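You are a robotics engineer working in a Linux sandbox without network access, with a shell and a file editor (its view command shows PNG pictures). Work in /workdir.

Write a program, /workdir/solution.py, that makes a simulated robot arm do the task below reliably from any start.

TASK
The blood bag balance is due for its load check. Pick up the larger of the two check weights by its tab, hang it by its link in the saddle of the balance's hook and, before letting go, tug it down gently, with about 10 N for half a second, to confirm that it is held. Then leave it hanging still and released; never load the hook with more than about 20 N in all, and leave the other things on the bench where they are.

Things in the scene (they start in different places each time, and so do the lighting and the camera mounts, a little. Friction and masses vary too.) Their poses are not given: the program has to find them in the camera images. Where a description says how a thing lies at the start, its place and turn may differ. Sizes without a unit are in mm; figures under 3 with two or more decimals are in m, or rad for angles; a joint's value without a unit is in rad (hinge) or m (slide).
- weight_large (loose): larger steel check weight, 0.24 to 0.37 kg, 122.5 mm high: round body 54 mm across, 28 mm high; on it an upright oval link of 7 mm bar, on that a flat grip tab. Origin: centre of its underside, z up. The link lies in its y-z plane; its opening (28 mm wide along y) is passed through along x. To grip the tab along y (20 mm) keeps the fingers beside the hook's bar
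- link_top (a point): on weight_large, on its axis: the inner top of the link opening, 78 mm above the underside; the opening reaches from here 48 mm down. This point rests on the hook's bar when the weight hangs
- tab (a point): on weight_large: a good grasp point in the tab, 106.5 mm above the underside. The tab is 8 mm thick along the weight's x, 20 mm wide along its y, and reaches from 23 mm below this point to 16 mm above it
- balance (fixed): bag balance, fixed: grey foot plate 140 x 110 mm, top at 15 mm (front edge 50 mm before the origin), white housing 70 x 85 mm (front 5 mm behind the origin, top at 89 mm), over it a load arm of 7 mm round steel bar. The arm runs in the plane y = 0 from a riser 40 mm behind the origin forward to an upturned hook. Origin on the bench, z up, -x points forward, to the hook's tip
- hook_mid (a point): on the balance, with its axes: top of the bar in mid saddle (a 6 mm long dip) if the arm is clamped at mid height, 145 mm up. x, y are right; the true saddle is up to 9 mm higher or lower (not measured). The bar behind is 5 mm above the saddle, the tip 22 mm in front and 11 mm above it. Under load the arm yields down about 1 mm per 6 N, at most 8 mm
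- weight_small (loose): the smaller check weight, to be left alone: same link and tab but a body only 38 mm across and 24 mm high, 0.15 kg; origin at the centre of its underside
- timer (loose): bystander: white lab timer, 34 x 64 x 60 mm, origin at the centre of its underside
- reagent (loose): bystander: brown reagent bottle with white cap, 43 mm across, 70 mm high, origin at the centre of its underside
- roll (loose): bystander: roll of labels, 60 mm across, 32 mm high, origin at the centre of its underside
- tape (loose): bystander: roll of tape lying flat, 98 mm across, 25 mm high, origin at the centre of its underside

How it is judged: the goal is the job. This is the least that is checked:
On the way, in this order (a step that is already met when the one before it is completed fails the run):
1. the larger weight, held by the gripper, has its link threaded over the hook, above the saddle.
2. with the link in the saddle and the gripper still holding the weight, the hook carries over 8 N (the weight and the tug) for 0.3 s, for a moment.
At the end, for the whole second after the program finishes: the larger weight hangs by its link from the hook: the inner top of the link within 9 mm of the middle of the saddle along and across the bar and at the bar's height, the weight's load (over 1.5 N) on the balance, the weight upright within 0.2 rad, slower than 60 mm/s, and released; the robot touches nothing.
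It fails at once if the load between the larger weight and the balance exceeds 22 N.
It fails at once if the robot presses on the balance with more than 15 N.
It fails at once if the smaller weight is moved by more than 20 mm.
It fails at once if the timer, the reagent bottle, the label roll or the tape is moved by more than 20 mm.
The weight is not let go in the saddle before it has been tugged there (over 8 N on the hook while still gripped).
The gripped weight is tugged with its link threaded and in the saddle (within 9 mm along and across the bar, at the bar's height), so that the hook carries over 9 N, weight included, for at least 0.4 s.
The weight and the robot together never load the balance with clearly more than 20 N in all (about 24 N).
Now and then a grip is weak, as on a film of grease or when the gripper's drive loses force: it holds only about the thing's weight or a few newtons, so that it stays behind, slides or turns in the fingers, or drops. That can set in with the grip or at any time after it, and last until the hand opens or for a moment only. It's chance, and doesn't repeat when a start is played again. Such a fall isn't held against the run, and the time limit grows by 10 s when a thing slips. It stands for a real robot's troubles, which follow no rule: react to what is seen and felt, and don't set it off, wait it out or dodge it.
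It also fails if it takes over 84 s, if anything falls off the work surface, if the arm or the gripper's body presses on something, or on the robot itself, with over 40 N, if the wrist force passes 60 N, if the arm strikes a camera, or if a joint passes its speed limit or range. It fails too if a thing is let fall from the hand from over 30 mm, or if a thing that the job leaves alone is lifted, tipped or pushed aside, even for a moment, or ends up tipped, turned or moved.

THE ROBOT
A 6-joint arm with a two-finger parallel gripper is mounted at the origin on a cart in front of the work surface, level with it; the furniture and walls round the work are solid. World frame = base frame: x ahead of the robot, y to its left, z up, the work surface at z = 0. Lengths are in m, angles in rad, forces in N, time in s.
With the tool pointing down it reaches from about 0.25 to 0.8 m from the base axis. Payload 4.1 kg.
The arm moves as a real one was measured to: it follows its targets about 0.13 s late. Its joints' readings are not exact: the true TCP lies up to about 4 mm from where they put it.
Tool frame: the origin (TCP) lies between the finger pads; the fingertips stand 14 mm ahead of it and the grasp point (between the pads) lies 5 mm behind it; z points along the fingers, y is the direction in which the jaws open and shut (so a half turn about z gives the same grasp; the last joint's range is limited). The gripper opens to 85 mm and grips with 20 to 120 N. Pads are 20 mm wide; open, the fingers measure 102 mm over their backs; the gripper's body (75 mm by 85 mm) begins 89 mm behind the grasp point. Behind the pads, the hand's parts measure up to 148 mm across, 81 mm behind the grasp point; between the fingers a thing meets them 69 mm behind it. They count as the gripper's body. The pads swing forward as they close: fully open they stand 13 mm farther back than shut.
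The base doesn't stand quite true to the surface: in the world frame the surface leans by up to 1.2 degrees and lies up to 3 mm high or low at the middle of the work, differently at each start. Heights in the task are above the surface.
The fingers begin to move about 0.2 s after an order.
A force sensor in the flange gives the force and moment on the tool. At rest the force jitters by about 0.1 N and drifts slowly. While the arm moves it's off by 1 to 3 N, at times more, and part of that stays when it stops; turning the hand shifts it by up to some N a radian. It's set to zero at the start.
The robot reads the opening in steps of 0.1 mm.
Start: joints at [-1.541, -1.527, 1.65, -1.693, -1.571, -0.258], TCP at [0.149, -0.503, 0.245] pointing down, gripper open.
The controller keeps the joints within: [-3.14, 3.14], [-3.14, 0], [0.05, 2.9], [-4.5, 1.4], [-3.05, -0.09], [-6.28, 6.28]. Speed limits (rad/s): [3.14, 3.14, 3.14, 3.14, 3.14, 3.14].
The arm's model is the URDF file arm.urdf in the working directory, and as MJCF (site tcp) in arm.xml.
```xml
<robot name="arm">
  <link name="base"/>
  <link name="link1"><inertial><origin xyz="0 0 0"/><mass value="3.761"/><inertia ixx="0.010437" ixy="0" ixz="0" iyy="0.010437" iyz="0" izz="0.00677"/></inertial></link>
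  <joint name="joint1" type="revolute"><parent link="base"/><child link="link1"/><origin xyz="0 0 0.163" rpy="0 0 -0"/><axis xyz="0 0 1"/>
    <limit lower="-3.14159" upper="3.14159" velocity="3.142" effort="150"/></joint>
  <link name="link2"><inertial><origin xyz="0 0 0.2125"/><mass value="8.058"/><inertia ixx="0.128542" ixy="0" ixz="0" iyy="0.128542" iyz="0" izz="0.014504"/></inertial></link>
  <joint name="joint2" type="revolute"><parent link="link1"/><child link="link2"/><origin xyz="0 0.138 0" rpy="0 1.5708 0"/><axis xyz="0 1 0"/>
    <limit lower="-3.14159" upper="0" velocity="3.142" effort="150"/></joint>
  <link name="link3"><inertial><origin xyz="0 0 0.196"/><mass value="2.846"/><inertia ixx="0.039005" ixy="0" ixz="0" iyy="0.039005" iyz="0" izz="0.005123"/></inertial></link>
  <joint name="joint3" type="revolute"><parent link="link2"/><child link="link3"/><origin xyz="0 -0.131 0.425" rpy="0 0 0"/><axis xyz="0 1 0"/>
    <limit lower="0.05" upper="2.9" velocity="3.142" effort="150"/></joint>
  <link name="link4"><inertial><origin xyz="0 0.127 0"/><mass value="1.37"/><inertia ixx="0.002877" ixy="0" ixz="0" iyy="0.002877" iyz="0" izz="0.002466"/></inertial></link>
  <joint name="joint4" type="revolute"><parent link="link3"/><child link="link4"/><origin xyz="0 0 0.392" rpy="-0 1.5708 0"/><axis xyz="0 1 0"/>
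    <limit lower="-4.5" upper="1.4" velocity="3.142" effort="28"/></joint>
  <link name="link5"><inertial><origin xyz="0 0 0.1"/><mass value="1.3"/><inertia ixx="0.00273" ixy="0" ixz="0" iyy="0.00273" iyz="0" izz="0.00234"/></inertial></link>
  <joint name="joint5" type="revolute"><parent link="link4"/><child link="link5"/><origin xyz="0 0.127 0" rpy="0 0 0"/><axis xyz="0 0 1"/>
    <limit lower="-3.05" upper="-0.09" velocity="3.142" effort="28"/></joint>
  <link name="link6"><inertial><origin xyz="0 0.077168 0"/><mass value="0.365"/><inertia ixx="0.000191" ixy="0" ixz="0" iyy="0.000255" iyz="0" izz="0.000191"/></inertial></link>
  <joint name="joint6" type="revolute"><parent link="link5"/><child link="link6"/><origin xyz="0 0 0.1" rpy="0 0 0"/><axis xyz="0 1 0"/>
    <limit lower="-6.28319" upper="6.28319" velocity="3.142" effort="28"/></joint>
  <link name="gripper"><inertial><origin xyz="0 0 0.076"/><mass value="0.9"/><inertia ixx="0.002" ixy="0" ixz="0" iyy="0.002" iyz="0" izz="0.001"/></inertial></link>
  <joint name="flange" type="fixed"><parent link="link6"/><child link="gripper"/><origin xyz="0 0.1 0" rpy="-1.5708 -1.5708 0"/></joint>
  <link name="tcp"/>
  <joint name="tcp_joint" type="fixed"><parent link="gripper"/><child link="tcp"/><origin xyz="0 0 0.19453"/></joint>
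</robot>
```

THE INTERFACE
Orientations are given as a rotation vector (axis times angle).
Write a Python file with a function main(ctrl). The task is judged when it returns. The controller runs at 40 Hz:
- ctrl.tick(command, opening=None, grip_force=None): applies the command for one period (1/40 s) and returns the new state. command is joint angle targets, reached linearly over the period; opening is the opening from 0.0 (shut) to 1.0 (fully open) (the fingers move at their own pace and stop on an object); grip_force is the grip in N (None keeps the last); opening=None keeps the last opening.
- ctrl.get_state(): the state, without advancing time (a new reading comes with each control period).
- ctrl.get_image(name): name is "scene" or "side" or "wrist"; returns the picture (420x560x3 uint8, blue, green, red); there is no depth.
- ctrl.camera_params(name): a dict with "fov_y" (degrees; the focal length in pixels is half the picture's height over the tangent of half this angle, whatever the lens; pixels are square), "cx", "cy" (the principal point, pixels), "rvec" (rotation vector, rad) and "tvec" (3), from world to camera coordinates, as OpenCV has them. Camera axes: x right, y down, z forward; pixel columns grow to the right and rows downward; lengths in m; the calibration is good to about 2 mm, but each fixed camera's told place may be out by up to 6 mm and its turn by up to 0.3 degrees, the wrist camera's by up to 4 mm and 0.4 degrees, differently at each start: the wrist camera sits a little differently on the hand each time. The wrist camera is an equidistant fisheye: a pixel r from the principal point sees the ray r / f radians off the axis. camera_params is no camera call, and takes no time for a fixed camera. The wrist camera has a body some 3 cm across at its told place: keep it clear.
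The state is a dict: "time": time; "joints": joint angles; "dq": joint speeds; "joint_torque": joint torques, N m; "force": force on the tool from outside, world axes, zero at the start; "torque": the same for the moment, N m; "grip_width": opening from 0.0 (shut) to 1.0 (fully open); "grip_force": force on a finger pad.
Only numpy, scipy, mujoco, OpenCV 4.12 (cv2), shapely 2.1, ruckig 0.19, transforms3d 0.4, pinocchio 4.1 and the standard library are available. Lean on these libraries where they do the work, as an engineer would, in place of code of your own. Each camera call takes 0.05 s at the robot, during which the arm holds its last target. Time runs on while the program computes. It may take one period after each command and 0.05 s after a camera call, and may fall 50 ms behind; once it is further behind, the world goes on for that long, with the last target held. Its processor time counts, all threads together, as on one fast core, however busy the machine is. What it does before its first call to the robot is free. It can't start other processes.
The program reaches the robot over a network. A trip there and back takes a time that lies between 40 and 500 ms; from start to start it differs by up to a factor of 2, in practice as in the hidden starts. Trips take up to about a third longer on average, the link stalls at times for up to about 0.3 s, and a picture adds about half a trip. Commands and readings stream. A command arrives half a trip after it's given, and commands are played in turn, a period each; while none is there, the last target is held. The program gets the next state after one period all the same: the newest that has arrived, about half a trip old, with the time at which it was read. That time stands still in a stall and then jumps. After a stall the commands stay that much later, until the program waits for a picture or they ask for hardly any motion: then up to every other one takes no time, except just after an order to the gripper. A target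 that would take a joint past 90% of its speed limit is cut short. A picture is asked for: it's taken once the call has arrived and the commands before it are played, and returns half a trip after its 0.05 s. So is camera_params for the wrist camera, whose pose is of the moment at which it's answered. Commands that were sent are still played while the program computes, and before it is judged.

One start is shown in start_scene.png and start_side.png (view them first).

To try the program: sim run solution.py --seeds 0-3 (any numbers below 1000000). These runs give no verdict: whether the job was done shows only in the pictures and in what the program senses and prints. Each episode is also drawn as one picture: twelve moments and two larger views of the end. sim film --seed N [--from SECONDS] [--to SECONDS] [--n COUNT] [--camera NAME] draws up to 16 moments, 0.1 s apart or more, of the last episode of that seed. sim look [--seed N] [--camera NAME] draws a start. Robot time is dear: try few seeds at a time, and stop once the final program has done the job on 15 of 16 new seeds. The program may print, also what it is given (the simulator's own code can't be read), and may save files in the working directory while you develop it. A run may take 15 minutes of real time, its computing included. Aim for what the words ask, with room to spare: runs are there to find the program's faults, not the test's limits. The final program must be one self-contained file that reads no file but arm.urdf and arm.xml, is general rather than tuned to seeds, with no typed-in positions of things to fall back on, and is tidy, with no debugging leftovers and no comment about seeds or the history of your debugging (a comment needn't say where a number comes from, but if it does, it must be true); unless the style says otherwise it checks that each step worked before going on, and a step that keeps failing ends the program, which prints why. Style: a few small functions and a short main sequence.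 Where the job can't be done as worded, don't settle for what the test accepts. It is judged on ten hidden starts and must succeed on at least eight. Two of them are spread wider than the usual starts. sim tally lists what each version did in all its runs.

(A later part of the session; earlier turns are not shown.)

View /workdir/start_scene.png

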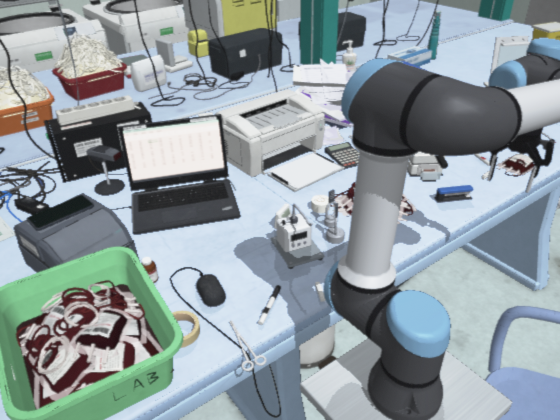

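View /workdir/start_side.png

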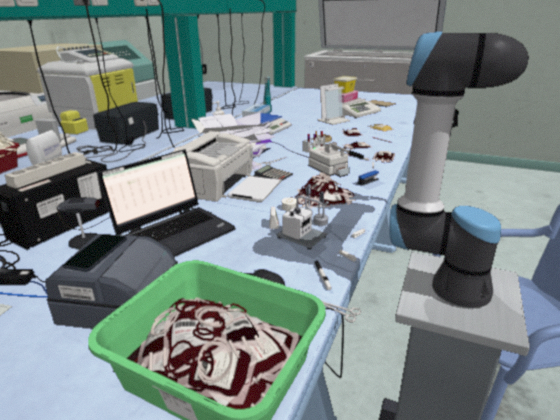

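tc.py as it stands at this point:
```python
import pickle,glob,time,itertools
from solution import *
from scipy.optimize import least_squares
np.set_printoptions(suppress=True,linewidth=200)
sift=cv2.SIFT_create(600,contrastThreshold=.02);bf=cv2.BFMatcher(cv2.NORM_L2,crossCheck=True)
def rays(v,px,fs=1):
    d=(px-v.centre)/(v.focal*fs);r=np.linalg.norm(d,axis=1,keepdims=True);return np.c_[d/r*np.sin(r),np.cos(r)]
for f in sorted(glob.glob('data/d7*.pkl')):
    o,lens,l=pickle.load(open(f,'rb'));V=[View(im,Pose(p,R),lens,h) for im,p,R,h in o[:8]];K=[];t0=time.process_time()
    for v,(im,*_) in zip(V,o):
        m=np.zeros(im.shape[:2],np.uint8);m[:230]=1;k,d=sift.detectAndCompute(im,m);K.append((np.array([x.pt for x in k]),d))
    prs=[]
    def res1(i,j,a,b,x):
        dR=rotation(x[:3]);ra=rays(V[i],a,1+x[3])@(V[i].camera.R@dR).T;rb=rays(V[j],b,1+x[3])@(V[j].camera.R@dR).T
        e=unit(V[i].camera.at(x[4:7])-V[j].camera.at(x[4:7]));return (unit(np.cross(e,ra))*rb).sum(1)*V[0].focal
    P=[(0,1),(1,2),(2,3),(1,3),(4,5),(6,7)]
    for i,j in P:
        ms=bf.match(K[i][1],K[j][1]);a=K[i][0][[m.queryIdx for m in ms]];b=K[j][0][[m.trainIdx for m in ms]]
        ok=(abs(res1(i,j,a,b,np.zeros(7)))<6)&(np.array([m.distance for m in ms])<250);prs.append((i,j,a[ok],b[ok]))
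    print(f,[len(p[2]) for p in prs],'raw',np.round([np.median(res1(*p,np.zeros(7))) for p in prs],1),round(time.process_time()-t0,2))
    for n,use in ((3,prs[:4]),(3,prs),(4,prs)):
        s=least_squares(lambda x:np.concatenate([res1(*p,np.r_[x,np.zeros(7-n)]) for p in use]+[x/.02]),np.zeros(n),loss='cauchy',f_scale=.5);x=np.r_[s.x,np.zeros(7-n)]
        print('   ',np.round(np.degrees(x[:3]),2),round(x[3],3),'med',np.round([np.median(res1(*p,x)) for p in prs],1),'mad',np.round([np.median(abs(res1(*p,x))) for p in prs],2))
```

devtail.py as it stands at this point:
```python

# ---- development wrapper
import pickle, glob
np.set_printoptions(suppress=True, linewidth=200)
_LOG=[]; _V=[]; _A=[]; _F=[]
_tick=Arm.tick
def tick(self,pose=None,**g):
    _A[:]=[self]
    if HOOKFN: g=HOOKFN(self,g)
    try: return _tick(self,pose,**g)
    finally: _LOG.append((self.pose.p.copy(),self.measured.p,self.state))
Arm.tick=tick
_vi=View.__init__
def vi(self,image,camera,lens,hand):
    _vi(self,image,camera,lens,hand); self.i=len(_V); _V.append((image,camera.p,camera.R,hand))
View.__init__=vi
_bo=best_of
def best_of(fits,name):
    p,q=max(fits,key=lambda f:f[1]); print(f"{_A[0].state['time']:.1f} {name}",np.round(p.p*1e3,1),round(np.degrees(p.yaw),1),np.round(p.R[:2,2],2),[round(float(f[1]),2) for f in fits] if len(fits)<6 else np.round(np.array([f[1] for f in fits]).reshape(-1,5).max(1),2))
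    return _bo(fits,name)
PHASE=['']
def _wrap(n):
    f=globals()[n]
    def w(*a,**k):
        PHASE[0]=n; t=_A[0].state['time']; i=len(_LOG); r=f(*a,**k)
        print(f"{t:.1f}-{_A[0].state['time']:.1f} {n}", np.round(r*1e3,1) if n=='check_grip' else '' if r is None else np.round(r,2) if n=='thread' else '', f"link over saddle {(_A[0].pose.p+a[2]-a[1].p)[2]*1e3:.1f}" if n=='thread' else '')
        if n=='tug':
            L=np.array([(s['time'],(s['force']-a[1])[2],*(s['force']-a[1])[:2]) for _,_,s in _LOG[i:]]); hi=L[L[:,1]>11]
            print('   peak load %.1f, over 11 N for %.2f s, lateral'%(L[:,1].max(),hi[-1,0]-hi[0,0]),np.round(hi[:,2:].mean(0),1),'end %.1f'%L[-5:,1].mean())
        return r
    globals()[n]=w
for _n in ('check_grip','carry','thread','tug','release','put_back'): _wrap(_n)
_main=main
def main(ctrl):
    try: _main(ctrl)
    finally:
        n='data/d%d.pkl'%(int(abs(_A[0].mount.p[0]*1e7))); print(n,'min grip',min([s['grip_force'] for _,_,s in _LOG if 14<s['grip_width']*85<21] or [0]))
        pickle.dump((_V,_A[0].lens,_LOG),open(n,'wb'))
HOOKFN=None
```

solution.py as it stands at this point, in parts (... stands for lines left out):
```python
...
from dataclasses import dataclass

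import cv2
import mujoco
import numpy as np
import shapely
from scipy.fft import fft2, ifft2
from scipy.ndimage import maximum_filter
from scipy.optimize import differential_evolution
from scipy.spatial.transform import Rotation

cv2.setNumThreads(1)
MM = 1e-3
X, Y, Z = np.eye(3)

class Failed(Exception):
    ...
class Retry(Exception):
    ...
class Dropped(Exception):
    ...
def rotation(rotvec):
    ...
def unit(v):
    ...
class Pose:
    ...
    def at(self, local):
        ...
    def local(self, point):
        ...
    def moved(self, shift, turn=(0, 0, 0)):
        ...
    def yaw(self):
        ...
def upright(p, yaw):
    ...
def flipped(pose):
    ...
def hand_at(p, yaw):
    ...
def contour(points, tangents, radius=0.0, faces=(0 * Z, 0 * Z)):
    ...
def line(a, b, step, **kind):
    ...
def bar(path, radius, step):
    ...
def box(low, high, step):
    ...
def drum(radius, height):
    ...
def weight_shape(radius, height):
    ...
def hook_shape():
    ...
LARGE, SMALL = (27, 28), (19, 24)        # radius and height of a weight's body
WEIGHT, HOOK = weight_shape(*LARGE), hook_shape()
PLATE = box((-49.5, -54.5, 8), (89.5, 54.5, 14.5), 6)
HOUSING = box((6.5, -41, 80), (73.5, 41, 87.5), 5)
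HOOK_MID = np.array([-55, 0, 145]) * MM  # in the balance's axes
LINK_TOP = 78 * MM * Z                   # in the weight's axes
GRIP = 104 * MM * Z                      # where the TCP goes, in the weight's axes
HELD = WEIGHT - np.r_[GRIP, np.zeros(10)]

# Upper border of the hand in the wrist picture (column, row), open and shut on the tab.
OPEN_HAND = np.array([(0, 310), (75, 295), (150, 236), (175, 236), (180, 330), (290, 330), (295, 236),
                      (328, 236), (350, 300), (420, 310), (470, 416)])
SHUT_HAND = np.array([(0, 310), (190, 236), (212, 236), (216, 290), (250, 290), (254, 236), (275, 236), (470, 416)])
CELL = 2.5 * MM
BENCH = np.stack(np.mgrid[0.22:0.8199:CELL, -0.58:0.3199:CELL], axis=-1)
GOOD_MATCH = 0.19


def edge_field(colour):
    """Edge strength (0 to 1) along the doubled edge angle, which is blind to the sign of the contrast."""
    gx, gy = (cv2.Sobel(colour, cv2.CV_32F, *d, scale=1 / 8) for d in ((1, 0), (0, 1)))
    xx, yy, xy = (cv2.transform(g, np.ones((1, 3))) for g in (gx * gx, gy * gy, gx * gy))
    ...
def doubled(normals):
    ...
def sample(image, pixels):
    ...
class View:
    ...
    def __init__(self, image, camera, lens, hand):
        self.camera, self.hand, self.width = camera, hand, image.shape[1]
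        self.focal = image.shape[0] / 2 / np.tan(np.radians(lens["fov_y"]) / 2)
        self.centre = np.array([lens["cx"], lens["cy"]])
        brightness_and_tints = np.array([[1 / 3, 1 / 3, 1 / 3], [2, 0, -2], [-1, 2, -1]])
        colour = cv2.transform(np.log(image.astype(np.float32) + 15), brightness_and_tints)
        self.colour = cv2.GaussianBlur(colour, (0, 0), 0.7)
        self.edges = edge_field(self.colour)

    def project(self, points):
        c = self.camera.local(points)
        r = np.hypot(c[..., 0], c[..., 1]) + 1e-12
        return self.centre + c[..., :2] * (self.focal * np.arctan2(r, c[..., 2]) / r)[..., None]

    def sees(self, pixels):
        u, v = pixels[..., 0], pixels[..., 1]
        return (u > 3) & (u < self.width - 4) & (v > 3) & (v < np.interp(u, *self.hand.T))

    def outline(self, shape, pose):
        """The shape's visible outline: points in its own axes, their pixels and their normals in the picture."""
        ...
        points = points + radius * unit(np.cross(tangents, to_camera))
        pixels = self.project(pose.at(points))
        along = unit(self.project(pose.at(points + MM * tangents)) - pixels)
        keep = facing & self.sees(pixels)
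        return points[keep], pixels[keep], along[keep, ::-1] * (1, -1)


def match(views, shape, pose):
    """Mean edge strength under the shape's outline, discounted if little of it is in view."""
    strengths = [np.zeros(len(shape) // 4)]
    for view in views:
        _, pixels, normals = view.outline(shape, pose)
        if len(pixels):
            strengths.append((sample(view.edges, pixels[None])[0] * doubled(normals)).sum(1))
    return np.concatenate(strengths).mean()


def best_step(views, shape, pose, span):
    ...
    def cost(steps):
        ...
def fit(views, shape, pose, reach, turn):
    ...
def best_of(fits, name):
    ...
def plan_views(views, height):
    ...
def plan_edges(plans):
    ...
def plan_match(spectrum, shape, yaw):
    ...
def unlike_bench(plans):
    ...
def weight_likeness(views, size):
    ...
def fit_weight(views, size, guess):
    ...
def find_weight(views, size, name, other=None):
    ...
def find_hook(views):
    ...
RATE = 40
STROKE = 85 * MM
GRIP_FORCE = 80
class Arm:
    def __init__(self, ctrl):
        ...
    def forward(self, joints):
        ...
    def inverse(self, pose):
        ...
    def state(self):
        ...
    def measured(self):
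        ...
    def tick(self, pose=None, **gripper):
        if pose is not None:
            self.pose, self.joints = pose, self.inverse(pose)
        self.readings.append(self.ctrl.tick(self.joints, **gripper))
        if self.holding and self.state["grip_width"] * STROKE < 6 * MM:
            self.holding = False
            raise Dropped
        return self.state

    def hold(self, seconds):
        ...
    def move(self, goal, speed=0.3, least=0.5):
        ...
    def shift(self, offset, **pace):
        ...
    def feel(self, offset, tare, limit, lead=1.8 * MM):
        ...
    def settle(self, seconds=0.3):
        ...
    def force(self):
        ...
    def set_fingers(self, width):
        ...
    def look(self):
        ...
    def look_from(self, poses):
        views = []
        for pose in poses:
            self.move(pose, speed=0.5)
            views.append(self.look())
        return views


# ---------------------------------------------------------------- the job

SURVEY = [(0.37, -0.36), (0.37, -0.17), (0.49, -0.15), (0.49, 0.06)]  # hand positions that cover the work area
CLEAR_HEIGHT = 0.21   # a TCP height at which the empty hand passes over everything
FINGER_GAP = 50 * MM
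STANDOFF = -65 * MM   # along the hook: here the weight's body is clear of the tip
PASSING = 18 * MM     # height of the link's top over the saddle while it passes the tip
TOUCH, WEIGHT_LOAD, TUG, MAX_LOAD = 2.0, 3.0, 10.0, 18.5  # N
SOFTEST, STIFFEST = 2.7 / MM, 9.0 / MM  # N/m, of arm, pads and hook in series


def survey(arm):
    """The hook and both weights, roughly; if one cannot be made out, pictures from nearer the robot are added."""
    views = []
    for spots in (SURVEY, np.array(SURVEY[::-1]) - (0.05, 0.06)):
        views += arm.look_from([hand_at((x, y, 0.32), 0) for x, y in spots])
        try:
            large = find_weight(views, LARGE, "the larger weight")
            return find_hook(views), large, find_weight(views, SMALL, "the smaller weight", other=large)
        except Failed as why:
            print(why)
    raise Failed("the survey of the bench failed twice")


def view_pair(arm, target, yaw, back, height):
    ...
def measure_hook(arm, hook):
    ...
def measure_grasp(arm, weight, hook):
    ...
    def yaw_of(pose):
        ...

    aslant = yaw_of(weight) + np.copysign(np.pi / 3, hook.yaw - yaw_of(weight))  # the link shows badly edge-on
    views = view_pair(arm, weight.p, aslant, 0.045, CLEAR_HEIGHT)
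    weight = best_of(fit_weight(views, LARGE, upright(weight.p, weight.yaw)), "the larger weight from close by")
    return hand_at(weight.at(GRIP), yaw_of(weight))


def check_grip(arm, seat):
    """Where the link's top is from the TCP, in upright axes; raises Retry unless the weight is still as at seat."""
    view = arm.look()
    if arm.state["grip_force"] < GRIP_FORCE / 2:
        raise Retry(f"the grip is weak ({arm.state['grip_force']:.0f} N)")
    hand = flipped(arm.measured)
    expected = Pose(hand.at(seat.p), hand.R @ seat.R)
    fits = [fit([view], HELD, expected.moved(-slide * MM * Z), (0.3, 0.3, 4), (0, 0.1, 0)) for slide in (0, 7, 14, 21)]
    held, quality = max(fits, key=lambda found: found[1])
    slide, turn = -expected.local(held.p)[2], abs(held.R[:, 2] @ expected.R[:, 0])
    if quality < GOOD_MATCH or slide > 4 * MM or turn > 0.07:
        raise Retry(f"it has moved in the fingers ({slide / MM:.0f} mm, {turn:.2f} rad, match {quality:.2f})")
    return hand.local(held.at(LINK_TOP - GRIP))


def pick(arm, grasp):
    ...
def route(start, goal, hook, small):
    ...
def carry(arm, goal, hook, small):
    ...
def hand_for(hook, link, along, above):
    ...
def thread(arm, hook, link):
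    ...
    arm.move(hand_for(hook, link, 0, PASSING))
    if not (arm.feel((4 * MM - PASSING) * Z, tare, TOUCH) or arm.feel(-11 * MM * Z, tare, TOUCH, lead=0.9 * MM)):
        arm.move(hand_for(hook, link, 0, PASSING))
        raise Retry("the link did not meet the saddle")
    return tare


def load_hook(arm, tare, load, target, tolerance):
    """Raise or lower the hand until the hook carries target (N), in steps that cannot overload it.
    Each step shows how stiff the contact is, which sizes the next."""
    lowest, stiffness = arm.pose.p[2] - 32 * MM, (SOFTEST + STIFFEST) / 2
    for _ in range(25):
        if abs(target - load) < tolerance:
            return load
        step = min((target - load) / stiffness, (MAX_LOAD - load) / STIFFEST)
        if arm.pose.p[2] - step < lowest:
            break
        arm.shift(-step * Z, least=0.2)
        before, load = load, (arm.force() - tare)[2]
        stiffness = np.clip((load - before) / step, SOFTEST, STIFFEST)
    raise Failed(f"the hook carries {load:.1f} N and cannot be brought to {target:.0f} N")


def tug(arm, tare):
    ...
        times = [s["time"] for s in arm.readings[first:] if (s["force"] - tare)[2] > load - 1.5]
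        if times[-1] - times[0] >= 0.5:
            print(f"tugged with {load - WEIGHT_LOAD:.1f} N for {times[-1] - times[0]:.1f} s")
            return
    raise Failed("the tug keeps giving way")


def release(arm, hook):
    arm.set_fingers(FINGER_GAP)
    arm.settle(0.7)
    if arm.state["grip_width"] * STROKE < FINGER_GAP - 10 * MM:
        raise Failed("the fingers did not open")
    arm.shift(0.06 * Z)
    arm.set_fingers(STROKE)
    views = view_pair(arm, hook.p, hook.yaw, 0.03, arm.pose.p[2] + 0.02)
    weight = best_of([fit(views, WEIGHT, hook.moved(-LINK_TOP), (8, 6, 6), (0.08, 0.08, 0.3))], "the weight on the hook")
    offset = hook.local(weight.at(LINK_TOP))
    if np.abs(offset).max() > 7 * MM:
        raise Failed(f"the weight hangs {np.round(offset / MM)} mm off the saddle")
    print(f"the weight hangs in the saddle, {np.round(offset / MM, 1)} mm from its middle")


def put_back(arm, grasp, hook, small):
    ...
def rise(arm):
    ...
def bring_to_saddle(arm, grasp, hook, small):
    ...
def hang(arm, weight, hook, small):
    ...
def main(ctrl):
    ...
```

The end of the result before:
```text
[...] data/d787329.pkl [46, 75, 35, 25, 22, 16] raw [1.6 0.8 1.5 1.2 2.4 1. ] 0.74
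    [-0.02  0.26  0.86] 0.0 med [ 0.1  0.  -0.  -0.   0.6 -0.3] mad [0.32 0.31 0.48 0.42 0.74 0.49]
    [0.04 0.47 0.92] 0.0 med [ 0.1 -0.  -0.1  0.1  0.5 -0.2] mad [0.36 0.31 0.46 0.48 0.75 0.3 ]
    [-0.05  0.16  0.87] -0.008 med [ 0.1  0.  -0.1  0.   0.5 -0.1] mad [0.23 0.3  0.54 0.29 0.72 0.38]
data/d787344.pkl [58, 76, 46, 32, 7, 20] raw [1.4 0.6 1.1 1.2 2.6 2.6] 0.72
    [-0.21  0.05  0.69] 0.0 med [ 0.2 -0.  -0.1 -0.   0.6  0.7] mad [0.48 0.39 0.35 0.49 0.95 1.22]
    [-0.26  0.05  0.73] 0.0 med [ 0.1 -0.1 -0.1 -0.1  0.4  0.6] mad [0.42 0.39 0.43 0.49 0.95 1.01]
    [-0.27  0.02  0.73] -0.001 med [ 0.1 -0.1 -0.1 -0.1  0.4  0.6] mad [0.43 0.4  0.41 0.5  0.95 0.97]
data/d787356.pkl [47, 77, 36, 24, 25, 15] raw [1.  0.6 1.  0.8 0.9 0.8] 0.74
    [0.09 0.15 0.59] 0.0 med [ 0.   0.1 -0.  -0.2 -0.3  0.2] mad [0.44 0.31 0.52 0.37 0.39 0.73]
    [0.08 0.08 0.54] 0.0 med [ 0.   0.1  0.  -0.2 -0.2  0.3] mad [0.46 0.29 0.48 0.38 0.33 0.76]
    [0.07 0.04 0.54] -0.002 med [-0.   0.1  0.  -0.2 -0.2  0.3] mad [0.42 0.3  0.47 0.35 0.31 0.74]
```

```bash
cd /workdir; python - <<'E'
s=open('solution.py').read()
def rep(a,b):
    global s
    assert a in s,a; s=s.replace(a,b)
rep("import differential_evolution","import differential_evolution, least_squares")
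rep("self.camera, self.hand, self.width = camera, hand, image.shape[1]","self.image, self.camera, self.hand = image, camera, hand")
rep("self.width - 4","self.image.shape[1] - 4")
rep('''    def sees(self''','''    def rays(self, pixels):
        """Unit directions in the camera's axes."""
        off_axis = (pixels - self.centre) / self.focal
        angle = np.linalg.norm(off_axis, axis=1, keepdims=True)
        return np.c_[unit(off_axis) * np.sin(angle), np.cos(angle)]

    def sees(self''')
rep('''def match(views''','''def camera_twist(views):
    """The small turn of the camera on its mount with which features seen in successive pictures line up."""
    sift, matcher = cv2.SIFT_create(800, contrastThreshold=0.02), cv2.BFMatcher(cv2.NORM_L2, crossCheck=True)
    features = [sift.detectAndCompute(view.image[:OPEN_HAND[:, 1].min()], None) for view in views]
    pairs = []
    for a, b, (keys_a, looks_a), (keys_b, looks_b) in zip(views, views[1:], features, features[1:]):
        found = [m for m in matcher.match(looks_a, looks_b) if m.distance < 250]
        pixels = np.reshape([(keys_a[m.queryIdx].pt, keys_b[m.trainIdx].pt) for m in found], (-1, 2, 2))
        pairs.append((a.camera, a.rays(pixels[:, 0]), b.camera, b.rays(pixels[:, 1])))

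    def misses(twist):
        """Pixels by which the features miss their epipolar lines, and a pull towards the told mount."""
        R = rotation(twist)
        sines = [(unit(np.cross(a.p - b.p, rays_a @ (a.R @ R).T)) * (rays_b @ (b.R @ R).T)).sum(1)
                 for a, rays_a, b, rays_b in pairs]
        return np.r_[np.concatenate(sines) * views[0].focal, twist / 0.02]

    return least_squares(misses, np.zeros(3), bounds=(-0.03, 0.03), loss="cauchy", f_scale=0.7).x


def match(views''')
open('solution.py','w').write(s)
E
cat > tz.py <<'E'
import pickle,glob,time
from solution import *
np.set_printoptions(suppress=True,linewidth=200)
for f in sorted(glob.glob('data/d7*.pkl')):
    o,lens,l=pickle.load(open(f,'rb'));V=[View(im,Pose(p,R),lens,h) for im,p,R,h in o]
    t0=time.process_time();tw=camera_twist(V[:4]);t0=time.process_time()-t0
    for v in V: v.camera=v.camera.moved(0*Z,tw)
    w=find_weight(V[:4],LARGE,'');h=find_hook(V[:4]);h2,hq=fit(V[4:6],HOOK,h,(6,6,8),(0,.02,.04))
    print(f,np.degrees(tw).round(2),round(t0,2),'survey',(w.at(GRIP)*1e3).round(1),round(match(V[:4],WEIGHT,w),2),'hook',(h.p*1e3).round(1),(h2.p*1e3).round(1),round(hq,2))
    idx=[i for i in range(6,len(o)-2) if len(o[i][3])==len(OPEN_HAND) and len(o[i+1][3])==len(OPEN_HAND)] or [6]
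    for i in idx[:3]:
        fits=fit_weight(V[i:i+2],LARGE,upright(w.p,w.yaw));p=best_of(fits,'')
        print('    ',(p.at(GRIP)*1e3).round(1),round(np.degrees(np.arcsin(np.sin(p.yaw-w.yaw)))),np.round([x[1] for x in fits],2),np.round([fit(V[i:i+2],WEIGHT,upright([*p.p[:2],w.p[2]+z*MM],p.yaw),(5,5,1),(.025,.025,.1))[1] for z in range(-12,13,3)],2))
E
python tz.py
```

```text
data/d787250.pkl [ 0.24 -0.01  1.07] 0.55 survey [ 371.5 -391.2  101. ] 0.47 hook [504.  -39.7 147.9] [504.  -39.3 148.9] 0.5
     [ 372.1 -391.1  100.6] -2 [0.39 0.23 0.19 0.22 0.26] [0.26 0.3  0.35 0.38 0.39 0.38 0.34 0.3  0.28]
     [ 370.8 -393.8  100.5] -2 [0.4  0.23 0.18 0.23 0.26] [0.26 0.3  0.35 0.4  0.4  0.39 0.35 0.31 0.28]
data/d787274.pkl [ 0.38 -0.11  0.62] 0.66 survey [ 392.2 -267.8  100.2] 0.43 hook [442.6   9.5 152. ] [443.4   8.8 151.6] 0.39
     [ 392.6 -268.5  101. ] 2 [0.38 0.24 0.13 0.15 0.2 ] [0.26 0.26 0.31 0.37 0.38 0.38 0.34 0.31 0.25]
data/d787282.pkl [ 0.08 -0.3   0.82] 0.66 survey [ 574.8 -234.9  105.4] 0.41 hook [575.9  92.  141.3] [576.4  91.3 140.6] 0.42
     [ 574.4 -236.8  106.6] 3 [0.35 0.24 0.2  0.22 0.27] [0.27 0.29 0.32 0.34 0.35 0.35 0.34 0.31 0.27]
data/d787305.pkl [-0.07  0.29  0.74] 0.71 survey [ 435.5 -130.2  105.2] 0.36 hook [ 490.  -133.6  138. ] [ 491.5 -133.4  138.7] 0.39
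     [ 435.9 -130.3  104.2] -2 [0.34 0.2  0.18 0.16 0.19] [0.26 0.26 0.31 0.34 0.34 0.32 0.27 0.23 0.21]
data/d787314.pkl [ 0.29 -0.39  0.45] 0.54 survey [ 483.3 -142.3  106.4] 0.42 hook [522.8 -15.1 146.4] [521.9 -15.6 145.6] 0.43
     [ 484.1 -143.9  106.6] -1 [0.37 0.26 0.21 0.19 0.23] [0.28 0.3  0.32 0.35 0.37 0.37 0.36 0.33 0.28]
data/d787325.pkl [0.05 0.06 0.85] 0.63 survey [ 432.6 -213.6  106.5] 0.37 hook [513.4   5.7 154.1] [513.3   6.1 154.1] 0.44
     [ 433.4 -215.   108.5] -2 [0.32 0.2  0.19 0.17 0.25] [0.24 0.27 0.28 0.31 0.32 0.32 0.32 0.29 0.27]
data/d787326.pkl [0.07 0.15 0.68] 0.57 survey [ 462.5 -310.5  109.5] 0.46 hook [528.9  53.9 143.4] [528.6  53.9 143.4] 0.45
     [ 462.7 -309.8  110.7] -1 [0.42 0.23 0.18 0.24 0.25] [0.29 0.32 0.35 0.4  0.42 0.41 0.39 0.34 0.29]
data/d787329.pkl [-0.   -0.12  0.81] 0.52 survey [509.9 -71.5 112. ] 0.43 hook [481.5  51.3 152.1] [481.7  50.9 151.6] 0.43
     [508.8 -71.2 111.9] 0 [0.39 0.28 0.18 0.24 0.27] [0.31 0.31 0.36 0.39 0.39 0.38 0.34 0.29 0.27]
     [506.3 -71.6 111.2] -2 [0.4  0.27 0.18 0.24 0.27] [0.33 0.33 0.37 0.4  0.4  0.38 0.35 0.29 0.26]
data/d787344.pkl [-0.28 -0.17  0.66] 0.66 survey [ 573.6 -267.5  106.2] 0.42 hook [585.3  98.1 140.6] [585.   97.7 142.7] 0.43
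     [ 574.6 -268.3  105.2] -1 [0.33 0.22 0.15 0.19 0.23] [0.23 0.26 0.29 0.33 0.33 0.31 0.28 0.25 0.22]
     [ 572.5 -270.   106.3] -1 [0.33 0.21 0.15 0.19 0.22] [0.23 0.27 0.29 0.33 0.33 0.32 0.29 0.26 0.22]
     [ 570.8 -272.3  105.6] -1 [0.33 0.22 0.17 0.2  0.22] [0.23 0.25 0.28 0.33 0.33 0.31 0.28 0.26 0.22]
data/d787356.pkl [0.04 0.02 0.61] 0.66 survey [ 508.6 -265.7  100.4] 0.45 hook [495.7 -85.1 134.4] [495.6 -85.4 134.6] 0.43
     [ 508.6 -261.2  100.7] 1 [0.4  0.26 0.21 0.23 0.24] [0.24 0.32 0.36 0.39 0.4  0.4  0.38 0.35 0.31]
```

```bash
cd /workdir; python - <<'E'
s=open('solution.py').read()
def between(a,b,new):
    global s
    i=s.index(a);j=s.index(b);s=s[:i]+new+s[j:]
def rep(a,b):
    global s
    assert a in s,a; s=s.replace(a,b)
rep("* STROKE < 6 * MM","* STROKE < 1.5 * MM")
rep("FINGER_GAP = 50","FINGER_GAP = 40")
rep("GOOD_MATCH = 0.19","GOOD_MATCH = 0.2")
rep('''        try:
            large = find_weight''','''        twist = camera_twist(views)
        arm.mount = arm.mount.moved(0 * Z, twist)
        for view in views:
            view.camera = view.camera.moved(0 * Z, twist)
        try:
            large = find_weight''')
rep('''    if arm.state["grip_force"] < GRIP_FORCE / 2:
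        raise Retry(f"the grip is weak ({arm.state['grip_force']:.0f} N)")
''','''    check_pads(arm)
''')
rep("def check_grip",'''def check_pads(arm):
    if arm.state["grip_force"] < 0.75 * GRIP_FORCE:
        raise Retry(f"the grip is weak ({arm.state['grip_force']:.0f} N)")


def check_grip''')
between("def pick","def route",'''def close_on(arm, grasp, thickness):
    arm.set_fingers(FINGER_GAP)
    arm.move(Pose(np.r_[grasp.p[:2], CLEAR_HEIGHT - 0.01], grasp.R))
    arm.move(grasp, speed=0.15)
    arm.hold(0.2)
    arm.set_fingers(0)
    arm.settle(0.6)
    if not -6.5 * MM < arm.state["grip_width"] * STROKE - thickness < 2 * MM:  # the pads give a little
        raise Retry("the fingers did not close on the tab")
    check_pads(arm)
    arm.holding = True


def pick(arm, grasp):
    """Grip the tab by its narrow sides and lift the weight just off the bench; returns how it sits in the hand."""
    close_on(arm, grasp, 20 * MM)
    view, hand = arm.look(), flipped(arm.measured)
    held, _ = fit([view], HELD, hand, (6, 6, 0.8), (0.025, 0.03, 0.05))
    arm.shift(LIFT * Z)
    return Pose(hand.local(held.p), hand.R.T @ held.R)


def hook_plan(hook):
    return shapely.LineString(hook.at([-0.0185 * X, 0.095 * X])).buffer(3.5 * MM)


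def finger_room(grasp, hook):
    """The gap between the hook and the fingers' linkage when the hand is down at grasp."""
    return shapely.MultiPoint(grasp.at(LINKAGE)).convex_hull.distance(hook_plan(hook))


def crosswise(grasp, hook):
    """The grasp a quarter turn round, towards the hook's heading."""
    return hand_at(grasp.p, grasp.yaw + np.copysign(np.pi / 2, hook.yaw - grasp.yaw))


def turn_weight(arm, grasp, hook, small):
    """For a weight so near the hook that the fingers have no room: take the tab by its flat sides,
    give it a quarter turn where there is room, and stand it back."""
    across = crosswise(grasp, hook)
    spots = grasp.p[:2] + np.mgrid[-0.06:0.06:0.005, -0.06:0.06:0.005].reshape(2, -1).T
    spots = spots[(shapely.distance(shapely.points(spots), hook_plan(hook)) > 0.06)
                  & (np.linalg.norm(spots - small.p[:2], axis=1) > 0.065)]
    if finger_room(across, hook) < 2 * MM or not len(spots):
        raise Failed("there is no room to grip the weight beside the hook")
    aside = np.r_[min(spots, key=lambda spot: np.linalg.norm(spot - grasp.p[:2])), grasp.p[2] + LIFT]
    close_on(arm, across, 8 * MM)
    arm.shift(LIFT * Z)
    carrying = arm.force()
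    ...
''')
open('sol_tmp.py','w').write(s)
E
sed -n '/^def route/,$p' solution.py | head -5 >/dev/null; python - <<'E'
s=open('/workdir/sol_tmp.py').read()
def between(a,b,new):
    global s
    i=s.index(a);j=s.index(b);s=s[:i]+new+s[j:]
def rep(a,b):
    global s
    assert a in s,a; s=s.replace(a,b)
between("def close_on","def pick",'''def close_on(arm, grasp, thickness):
    """Go down and grip the tab; returns the force reading of the empty hand."""
    arm.set_fingers(FINGER_GAP)
    arm.move(Pose(np.r_[grasp.p[:2], CLEAR_HEIGHT - 0.01], grasp.R))
    arm.move(grasp, speed=0.15)
    empty = arm.force()
    arm.set_fingers(0)
    arm.settle(0.6)
    if not -6.5 * MM < arm.state["grip_width"] * STROKE - thickness < 2 * MM:  # the pads give a little
        raise Retry("the fingers did not close on the tab")
    check_pads(arm)
    arm.holding = True
    return empty


''')
between("def turn_weight","def route",'''def turn_weight(arm, across, hook, small):
    """For a weight so near the hook that the fingers have no room: take the tab by its flat sides, give it
    a quarter turn where there is room, and stand it back."""
    spots = across.p[:2] + np.mgrid[-0.06:0.06:0.005, -0.06:0.06:0.005].reshape(2, -1).T
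    spots = spots[(shapely.distance(shapely.points(spots), hook_plan(hook)) > 0.06)
                  & (np.linalg.norm(spots - small.p[:2], axis=1) > 0.065)]
    if not len(spots):
        raise Failed("there is no room to turn the weight")
    aside = np.r_[min(spots - across.p[:2], key=np.linalg.norm), 0]
    empty = close_on(arm, across, 8 * MM)
    arm.shift(LIFT * Z)
    if (empty - arm.force())[2] < 0.6 * WEIGHT_LOAD:
        raise Retry("it stayed behind")
    arm.shift(aside, speed=0.1)
    arm.move(crosswise(arm.pose, hook))
    arm.shift(-aside, speed=0.1)
    set_down(arm, across.p[2])


''')
open('/workdir/sol_tmp.py','w').write(s)
E
echo
```

```bash
cd /workdir; python - <<'E'
s=open('/workdir/sol_tmp.py').read()
i=s.index("# ---------------------------------------------------------------- the job")
s=s[:i]+'''# ---------------------------------------------------------------- room to move

def rectangle(x0, x1, half_width):
    return np.array([(x0, -half_width, 0), (x1, -half_width, 0), (x1, half_width, 0), (x0, half_width, 0)]) * MM


LINKAGE = rectangle(-15, 15, 57)  # what the hand takes up at the hook's height when it is down on a standing weight
ARM_PLAN, PLATE_PLAN, HOUSING_PLAN = rectangle(-22, 98, 3.5), rectangle(5, 145, 55), rectangle(60, 130, 43)


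def footprint(corners, *poses):
    return shapely.MultiPoint(np.vstack([pose.at(corners) for pose in poses])[:, :2]).convex_hull


def finger_room(hook, *grasps):
    """The gap between the hook and the hand, down at a grasp or on its way from one to another."""
    return footprint(LINKAGE, *grasps).distance(footprint(ARM_PLAN, hook))


def way_aside(grasp, across, hook, small):
    """The least shift, made with the hand turned as across, that gives the fingers room for grasp."""
    shifts = np.mgrid[-0.06:0.061:0.005, -0.06:0.061:0.005, 0:1].reshape(3, -1).T
    for shift in sorted(shifts, key=np.linalg.norm):
        spot = grasp.p + shift
        if (finger_room(hook, Pose(spot, grasp.R)) > 16 * MM
                and finger_room(hook, across, Pose(spot, across.R)) > 4 * MM
                and footprint(PLATE_PLAN, hook).distance(shapely.Point(spot)) > 35 * MM
                and np.linalg.norm((spot - small.p)[:2]) > 70 * MM):
            return shift
    raise Failed("there is no room to grip the weight beside the hook")


def best_bend(start, goal, hook, small):
    """Where the shortest way bends that keeps the carried weight off the balance and the smaller weight,
    or None if it is straight."""
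    bends = np.vstack([goal[:2], np.mgrid[0.33:0.6:0.015, -0.45:0.25:0.015].reshape(2, -1).T])
    ways = shapely.linestrings(np.stack(np.broadcast_arrays(start[:2], bends, goal[:2]), axis=1))
    balance = footprint(ARM_PLAN, hook) | footprint(HOUSING_PLAN, hook)
    cost = shapely.length(ways)
    for obstacle, needed, wanted in ((balance, 0.033, 0.06), (shapely.Point(small.p), 0.045, 0.085)):
        gap = shapely.distance(ways, obstacle)
        cost += np.where(gap < needed, np.inf, 10 * np.maximum(wanted - gap, 0))
    if np.isinf(cost.min()):
        raise Failed("there is no clear way between the weight and the hook")
    return bends[cost.argmin()] if cost.argmin() else None


# ---------------------------------------------------------------- the job

SURVEY = [(0.37, -0.36), (0.37, -0.17), (0.49, -0.15), (0.49, 0.06)]  # hand positions that cover the work area
CLEAR_HEIGHT = 0.21  # a TCP height at which the empty hand passes over everything
FINGER_GAP = 40 * MM
LIFT = 14 * MM
STANDOFF = -65 * MM  # along the hook from the saddle: here the weight's body is clear of the tip
PASSING = 18 * MM    # height of the link's top over the saddle while it passes the tip
TOUCH, WEIGHT_LOAD, TUG, MAX_LOAD = 2.0, 3.0, 10.0, 18.5  # N
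SOFTEST, STIFFEST = 2.7 / MM, 9.0 / MM                    # N/m, of arm, pads and hook in series


def survey(arm):
    """The hook and both weights; if one cannot be made out, pictures from other places are added."""
    views = []
    for spots in (SURVEY, np.array(SURVEY[::-1]) - (0.05, 0.06)):
        views += arm.look_from([hand_at((x, y, 0.32), 0) for x, y in spots])
        twist = camera_twist(views)
        arm.mount = arm.mount.moved(0 * Z, twist)
        for view in views:
            view.camera = view.camera.moved(0 * Z, twist)
        try:
            large = find_weight(views, LARGE, "the larger weight")
            return find_hook(views), large, find_weight(views, SMALL, "the smaller weight", other=large)
        except Failed as why:
            print(why)
    raise Failed("the survey of the bench failed twice")


def view_pair(arm, target, yaw, back, height):
    """Two pictures from either side of the target, the nearer side first."""
    frame = upright([*target[:2], height], yaw)
    poses = [flipped(frame.moved((-back, arm.mount.p[1] + side, 0))) for side in (0.095, -0.095)]
    return arm.look_from(sorted(poses, key=lambda pose: np.linalg.norm(pose.p - arm.pose.p)))


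def measure_hook(arm, hook):
    views = view_pair(arm, hook.p, hook.yaw, 0.055, CLEAR_HEIGHT)
    hook = best_of([fit(views, HOOK, hook, (6, 6, 8), (0, 0.02, 0.04))], "the hook from close by")
    return upright(hook.p, hook.yaw)


def measure_grasp(arm, weight, hook):
    """The hand's pose on the tab's narrow sides: of the two possible ones, the one turned more like the hook."""
    def yaw_of(pose):
        return hook.yaw + (pose.yaw - hook.yaw + np.pi / 2) % np.pi - np.pi / 2

    aslant = yaw_of(weight) + np.copysign(np.pi / 3, hook.yaw - yaw_of(weight))  # the link shows badly edge-on
    views = view_pair(arm, weight.p, aslant, 0.045, CLEAR_HEIGHT)
    weight = best_of(fit_weight(views, LARGE, upright(weight.p, weight.yaw)), "the larger weight from close by")
    return hand_at(weight.at(GRIP), yaw_of(weight))


def check_pads(arm):
    if arm.state["grip_force"] < 0.75 * GRIP_FORCE:
        raise Retry(f"the grip is weak ({arm.state['grip_force']:.0f} N)")


def check_grip(arm, seat):
    """Where the link's top is from the TCP, in upright axes; raises Retry unless the weight is still as at seat."""
    view = arm.look()
    check_pads(arm)
    hand = flipped(arm.measured)
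    expected = Pose(hand.at(seat.p), hand.R @ seat.R)
    fits = [fit([view], HELD, expected.moved(-slide * MM * Z), (0.3, 0.3, 4), (0, 0.1, 0)) for slide in (0, 7, 14, 21)]
    held, quality = max(fits, key=lambda found: found[1])
    slide, turn = -expected.local(held.p)[2], abs(held.R[:, 2] @ expected.R[:, 0])
    if quality < 0.8 * GOOD_MATCH or slide > 4 * MM or turn > 0.07:
        raise Retry(f"it has moved in the fingers ({slide / MM:.0f} mm, {turn:.2f} rad, match {quality:.2f})")
    return hand.local(held.at(LINK_TOP - GRIP))


def close_on(arm, grasp, thickness):
    """Go down and grip the tab; returns the force reading of the empty hand."""
    arm.set_fingers(FINGER_GAP)
    arm.move(Pose(np.r_[grasp.p[:2], CLEAR_HEIGHT - 0.01], grasp.R))
    arm.move(grasp, speed=0.15)
    empty = arm.force()
    arm.set_fingers(0)
    arm.settle(0.6)
    if not -6.5 * MM < arm.state["grip_width"] * STROKE - thickness < 2 * MM:  # the pads give a little
        raise Retry("the fingers did not close on the tab")
    check_pads(arm)
    arm.holding = True
    return empty


def pick(arm, grasp):
    """Grip the tab and lift the weight just off the bench; returns how it sits in the hand."""
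    close_on(arm, grasp, 20 * MM)
    view, hand = arm.look(), flipped(arm.measured)
    held, _ = fit([view], HELD, hand, (6, 6, 0.8), (0.025, 0.03, 0.05))
    arm.shift(LIFT * Z)
    return Pose(hand.local(held.p), hand.R.T @ held.R)


def move_aside(arm, grasp, hook, small):
    """For a weight too near the hook for the fingers: take the tab by its flat sides and lift it further off."""
    across = hand_at(grasp.p, grasp.yaw + np.copysign(np.pi / 2, hook.yaw - grasp.yaw))
    shift = way_aside(grasp, across, hook, small)
    empty = close_on(arm, across, 8 * MM)
    arm.shift(LIFT * Z)
    if (empty - arm.force())[2] < 0.6 * WEIGHT_LOAD:
        raise Retry("it stayed behind")
    arm.shift(shift, speed=0.1)


def carry(arm, goal, hook, small):
    """Up to the goal's height, then level."""
    bend = best_bend(arm.pose.p, goal.p, hook, small)
    arm.shift((goal.p - arm.pose.p)[2] * Z, speed=0.15, least=0)
    if bend is not None:
        arm.move(Pose(np.r_[bend, goal.p[2]], goal.R), speed=0.2)
    arm.move(goal, speed=0.2)


def back_off(arm, hook):
    """If the weight is at or under the hook's tip, draw it straight out."""
    along, beside, _ = hook.local(arm.pose.p)
    if along > STANDOFF and abs(beside) < 45 * MM:
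        arm.shift(hook.R @ ((STANDOFF - along) * X), speed=0.08)


def hand_for(hook, link, along, above):
    """The hand's pose that puts the link's top there, relative to the saddle."""
    return flipped(hook.moved(np.array([along, 0, above]) - link))


def thread(arm, hook, link):
    """Pass the link over the tip and lower it into the saddle; returns the force reading of the free weight."""
    arm.move(hand_for(hook, link, -28 * MM, PASSING), speed=0.08)
    tare = arm.force()
    if arm.feel(hook.R @ (13 * MM * X), tare, 2 * TOUCH):
        raise Retry("the link struck the hook's tip")
    arm.move(hand_for(hook, link, 0, PASSING))
    if not (arm.feel((4 * MM - PASSING) * Z, tare, TOUCH) or arm.feel(-12 * MM * Z, tare, TOUCH, lead=0.9 * MM)):
        arm.move(hand_for(hook, link, 0, PASSING))
        raise Retry("the link did not meet the saddle")
    return tare


def put_down(arm, home, hook, small):
    """Stand the weight on the bench: at home if it has been carried off, else where it is."""
    if arm.pose.p[2] > home.p[2] + 2 * LIFT:
        back_off(arm, hook)
        carry(arm, Pose(np.r_[home.p[:2], arm.pose.p[2]], home.R), hook, small)
        arm.move(Pose(home.p + 30 * MM * Z, home.R), speed=0.15)
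    if arm.holding:
        arm.feel((home.p - arm.pose.p)[2] * Z, arm.force(), WEIGHT_LOAD + 1)


def attempt(arm, grasp, hook, small):
    """Bring the link into the saddle and return the force tare, or stand the weight back and return None."""
    home = grasp
    try:
        if finger_room(hook, grasp) < 8 * MM:
            print("moving the weight away from the hook first")
            move_aside(arm, grasp, hook, small)
        else:
            seat = pick(arm, grasp)
            link = check_grip(arm, seat)
            back_off(arm, hook)
            home = Pose(arm.pose.p - LIFT * Z, grasp.R)
            carry(arm, hand_for(hook, link, STANDOFF, PASSING), hook, small)
            return thread(arm, hook, check_grip(arm, seat))
    except Retry as why:
        print(f"putting the weight back: {why}")
    put_down(arm, home, hook, small)
    return None


def let_go(arm):
    arm.set_fingers(FINGER_GAP)
    arm.settle(0.6)
    if arm.state["grip_width"] * STROKE < FINGER_GAP - 5 * MM:
        raise Failed("the fingers did not open")
    arm.shift(max(CLEAR_HEIGHT - arm.pose.p[2], 60 * MM) * Z)
    arm.set_fingers(STROKE)


def bring_to_saddle(arm, weight, hook, small):
    for _ in range(5):
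        try:
            tare = attempt(arm, measure_grasp(arm, weight, hook), hook, small)
            if tare is not None:
                return tare
            weight = upright([*arm.pose.p[:2], weight.p[2]], weight.yaw)
            let_go(arm)
        except Dropped:
            print("the weight fell from the fingers")
            spot = arm.measured.p
            let_go(arm)
            weight = find_weight(view_pair(arm, spot, hook.yaw, 0.02, 0.28), LARGE, "the fallen weight", other=small)
    raise Failed("the weight could not be brought to the hook in five attempts")


'''+s[s.index("def load_hook"):s.index("def release")]+'''def check_hanging(arm, hook):
    views = view_pair(arm, hook.p, hook.yaw, 0.03, arm.pose.p[2] + 0.02)
    found = fit(views, WEIGHT, hook.moved(-LINK_TOP), (8, 6, 6), (0.08, 0.08, 0.3))
    offset = hook.local(best_of([found], "the weight on the hook").at(LINK_TOP))
    if np.abs(offset).max() > 7 * MM:
        raise Failed(f"the weight hangs {np.round(offset / MM)} mm off the saddle")
    print(f"the weight hangs in the saddle, {np.round(offset / MM, 1)} mm from its middle")


def main(ctrl):
    arm = Arm(ctrl)
    try:
        hook, large, small = survey(arm)
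        hook = measure_hook(arm, hook)
        tare = bring_to_saddle(arm, large, hook, small)
        tug(arm, tare)
        let_go(arm)
        check_hanging(arm, hook)
    except Failed as why:
        print(f"stopped: {why}")
    except Dropped:
        print("stopped: the weight left the fingers during the tug")
'''
open('/workdir/solution.py','w').write(s)
d=open('/workdir/devtail.py').read()
d=d.replace("'release','put_back'","'put_down','move_aside'")
open('/workdir/devtail.py','w').write(d)
E
cat solution.py devtail.py > dev.py; sim run dev.py --seeds 13-16 | grep -v picture
```

```text
seed 13: ran (50.21 s, 3.92 s of it while the program computed)
  peaks (forces smoothed over 0.04 s; joint_speed as a share of its limit): {'wrist_N': 9.84, 'joint_speed': 0.57}
  printed:
    5.9 the larger weight [ 573.6 -267.1    2.2] 139.1 [ 0. -0.] [0.42 0.06 0.12 0.05]
    5.9 the balance [637.3  90.5   2.5] -7.8 [ 0.01 -0.01] [0.36]
    5.9 the hook [585.3  98.1 140.6] -7.0 [ 0.01 -0.01] [0.42]
    5.9 the smaller weight [ 468.2 -177.7    5.9] 31.7 [ 0.01 -0.01] [0.33 0.08 0.03 0.12]
    11.5 the hook from close by [585.1  97.5 142.7] -7.5 [ 0.01 -0.01] [0.43]
    14.8 the larger weight from close by [ 573.9 -268.1    2.3] 138.3 [ 0.01 -0.  ] [0.33, 0.22, 0.13, 0.19, 0.23]
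    putting the weight back: the grip is weak (18 N)
    18.6-18.6 put_down  
    23.5 the larger weight from close by [ 571.9 -269.2    2.1] 137.8 [ 0.01 -0.01] [0.33, 0.23, 0.14, 0.19, 0.22]
    28.3-28.9 check_grip [ -2.9  -0.5 -25.3] 
    28.9-32.7 carry  
    32.7-33.3 check_grip [ -3.1  -0.5 -26.8] 
    33.3-41.1 thread [ 0.78 -2.35 -2.62] link over saddle -2.9
    tugged with 9.5 N for 0.7 s
    41.1-44.9 tug  
       peak load 12.7, over 11 N for 0.72 s, lateral [-0.7  1.3] end 3.3
    48.8 the weight on the hook [583.7  98.9  62.9] -6.6 [ 0.01 -0.04] [0.26]
    the weight hangs in the saddle, [-0.2 -1.6 -1.9] mm from its middle
    data/d787344.pkl min grip 0.5872344737872481
seed 14: ran (55.52 s, 3.85 s of it while the program computed)
  peaks (forces smoothed over 0.04 s; joint_speed as a share of its limit): {'wrist_N': 9.7, 'joint_speed': 0.58}
  printed:
    6.4 the larger weight [ 435.9 -130.7    1.3] 79.7 [-0.    0.01] [0.07 0.36 0.08 0.11]
    6.4 the balance [ 545.  -121.    -0.4] 14.9 [-0.01  0.01] [0.36]
    6.4 the hook [ 490.  -133.6  138. ] 15.0 [-0.02  0.01] [0.36]
    6.4 the smaller weight [ 416.8 -333.4    5. ] 150.9 [-0.02  0.  ] [0.37 0.09 0.06 0.11]
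    12.5 the hook from close by [ 491.2 -133.5  138.5] 14.9 [-0.02  0.01] [0.4]
    15.2 the larger weight from close by [ 437.4 -131.1    0.9] 78.6 [-0.01  0.01] [0.34, 0.19, 0.17, 0.15, 0.18]
    moving the weight away from the hook first
    15.2-20.3 move_aside  
    20.3-23.7 put_down  
    28.1 the larger weight from close by [ 427.4 -169.1    1.4] 77.1 [-0.02  0.01] [0.33, 0.2, 0.17, 0.15, 0.2]
    33.3-34.0 check_grip [  1.8  -2.5 -26.8] 
    34.0-35.9 carry  
    35.9-36.6 check_grip [  1.7  -2.4 -26.7] 
    36.6-45.6 thread [ 0.72  0.21 -3.57] link over saddle -1.7
    tugged with 10.0 N for 0.8 s
    45.6-49.8 tug  
       peak load 13.4, over 11 N for 0.82 s, lateral [-3.1  0.9] end 2.9
    54.0 the weight on the hook [ 491.4 -134.2   58. ] 16.0 [-0. -0.] [0.27]
    the weight hangs in the saddle, [-0.1 -0.7 -2.5] mm from its middle
    data/d787305.pkl min grip 0.0
seed 15: stopped at 94.01 s: out of time (94.01 s, 4.65 s of it while the program computed)
  peaks (forces smoothed over 0.04 s; joint_speed as a share of its limit): {'wrist_N': 28.43, 'joint_speed': 0.59}
  printed:
    6.1 the larger weight [ 393.2 -265.3   -3.7] 49.6 [-0.01 -0.02] [0.43 0.12 0.12 0.06]
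    6.1 the balance [496.8  -3.8   1.7] -15.6 [-0.01 -0.02] [0.38]
    6.1 the hook [442.6   9.5 152. ] -15.8 [-0.01 -0.02] [0.42]
    6.1 the smaller weight [ 493.4 -258.6    0.8] 32.3 [-0.01 -0.02] [0.41 0.12 0.12 0.04]
    11.8 the hook from close by [443.5   8.7 151.5] -15.7 [-0.02 -0.01] [0.39]
    14.5 the larger weight from close by [ 394.  -266.4   -2.8] 50.8 [-0.01 -0.02] [0.38, 0.24, 0.23, 0.15, 0.2]
    19.2-19.9 check_grip [ -1.6   4.5 -28.5] 
    19.9-23.2 carry  
    putting the weight back: it has moved in the fingers (11 mm, 0.03 rad, match 0.24)
    24.5-27.7 carry  
    23.9-33.5 put_down  
    38.3 the larger weight from close by [ 393.8 -265.7   -3. ] 50.4 [-0.01 -0.02] [0.38, 0.23, 0.14, 0.15, 0.2]
    43.3-44.0 check_grip [ -1.7   4.6 -24.9] 
    44.0-47.4 carry  
    putting the weight back: it has moved in the fingers (5 mm, 0.02 rad, match 0.23)
    48.6-51.8 carry  
    48.0-57.8 put_down  
    62.3 the larger weight from close by [ 393.1 -265.6   -3. ] 51.8 [-0.01 -0.02] [0.38, 0.23, 0.14, 0.15, 0.2]
    67.4-68.1 check_grip [ -1.5   4.6 -25. ] 
    68.1-71.4 carry  
    putting the weight back: it has moved in the fingers (9 mm, 0.02 rad, match 0.23)
    72.7-75.9 carry  
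    72.1-81.4 put_down  
    85.9 the larger weight from close by [ 393.1 -265.4   -2.6] 51.6 [-0.01 -0.02] [0.38, 0.22, 0.14, 0.15, 0.2]
    putting the weight back: it has moved in the fingers (5 mm, 0.00 rad, match 0.25)
    data/d787274.pkl min grip 0.2593973558396101
seed 16: ran (39.26 s, 4.36 s of it while the program computed)
  peaks (forces smoothed over 0.04 s; joint_speed as a share of its limit): {'wrist_N': 10.94, 'joint_speed': 0.58}
  printed:
    5.9 the larger weight [ 514.3 -225.9    7.9] 1.9 [0.   0.02] [0.35 0.07 0.11 0.11]
    5.9 the balance [ 567.4 -112.4    5.4] -4.5 [0.01 0.01] [0.38]
    5.9 the hook [ 514.3 -106.5  152.4] -4.0 [-0.    0.01] [0.42]
    5.9 the smaller weight [ 419.8 -263.5   11. ] 17.8 [0.   0.01] [0.37 0.16 0.09 0.11]
    12.3 the hook from close by [ 514.8 -106.   153. ] -4.3 [-0.01  0.01] [0.44]
    15.2 the larger weight from close by [ 515.1 -222.7    7.3] 3.1 [0.01 0.01] [0.34, 0.24, 0.2, 0.16, 0.23]
    20.1-20.7 check_grip [ -0.6   0.4 -24.5] 
    20.7-23.0 carry  
    23.0-23.6 check_grip [ -0.8   0.5 -29. ] 
    23.6-31.6 thread [ 2.63  2.37 -2.43] link over saddle -4.2
    tugged with 10.4 N for 0.7 s
    31.6-33.8 tug  
       peak load 14.0, over 11 N for 0.73 s, lateral [-1.9  1.4] end 2.5
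    37.7 the weight on the hook [ 513.2 -106.1   73.3] -3.5 [ 0.01 -0.01] [0.3]
    the weight hangs in the saddle, [-0.8 -1.1 -1.7] mm from its middle
    data/d787305.pkl min grip 2.366536036133766
4 run
```

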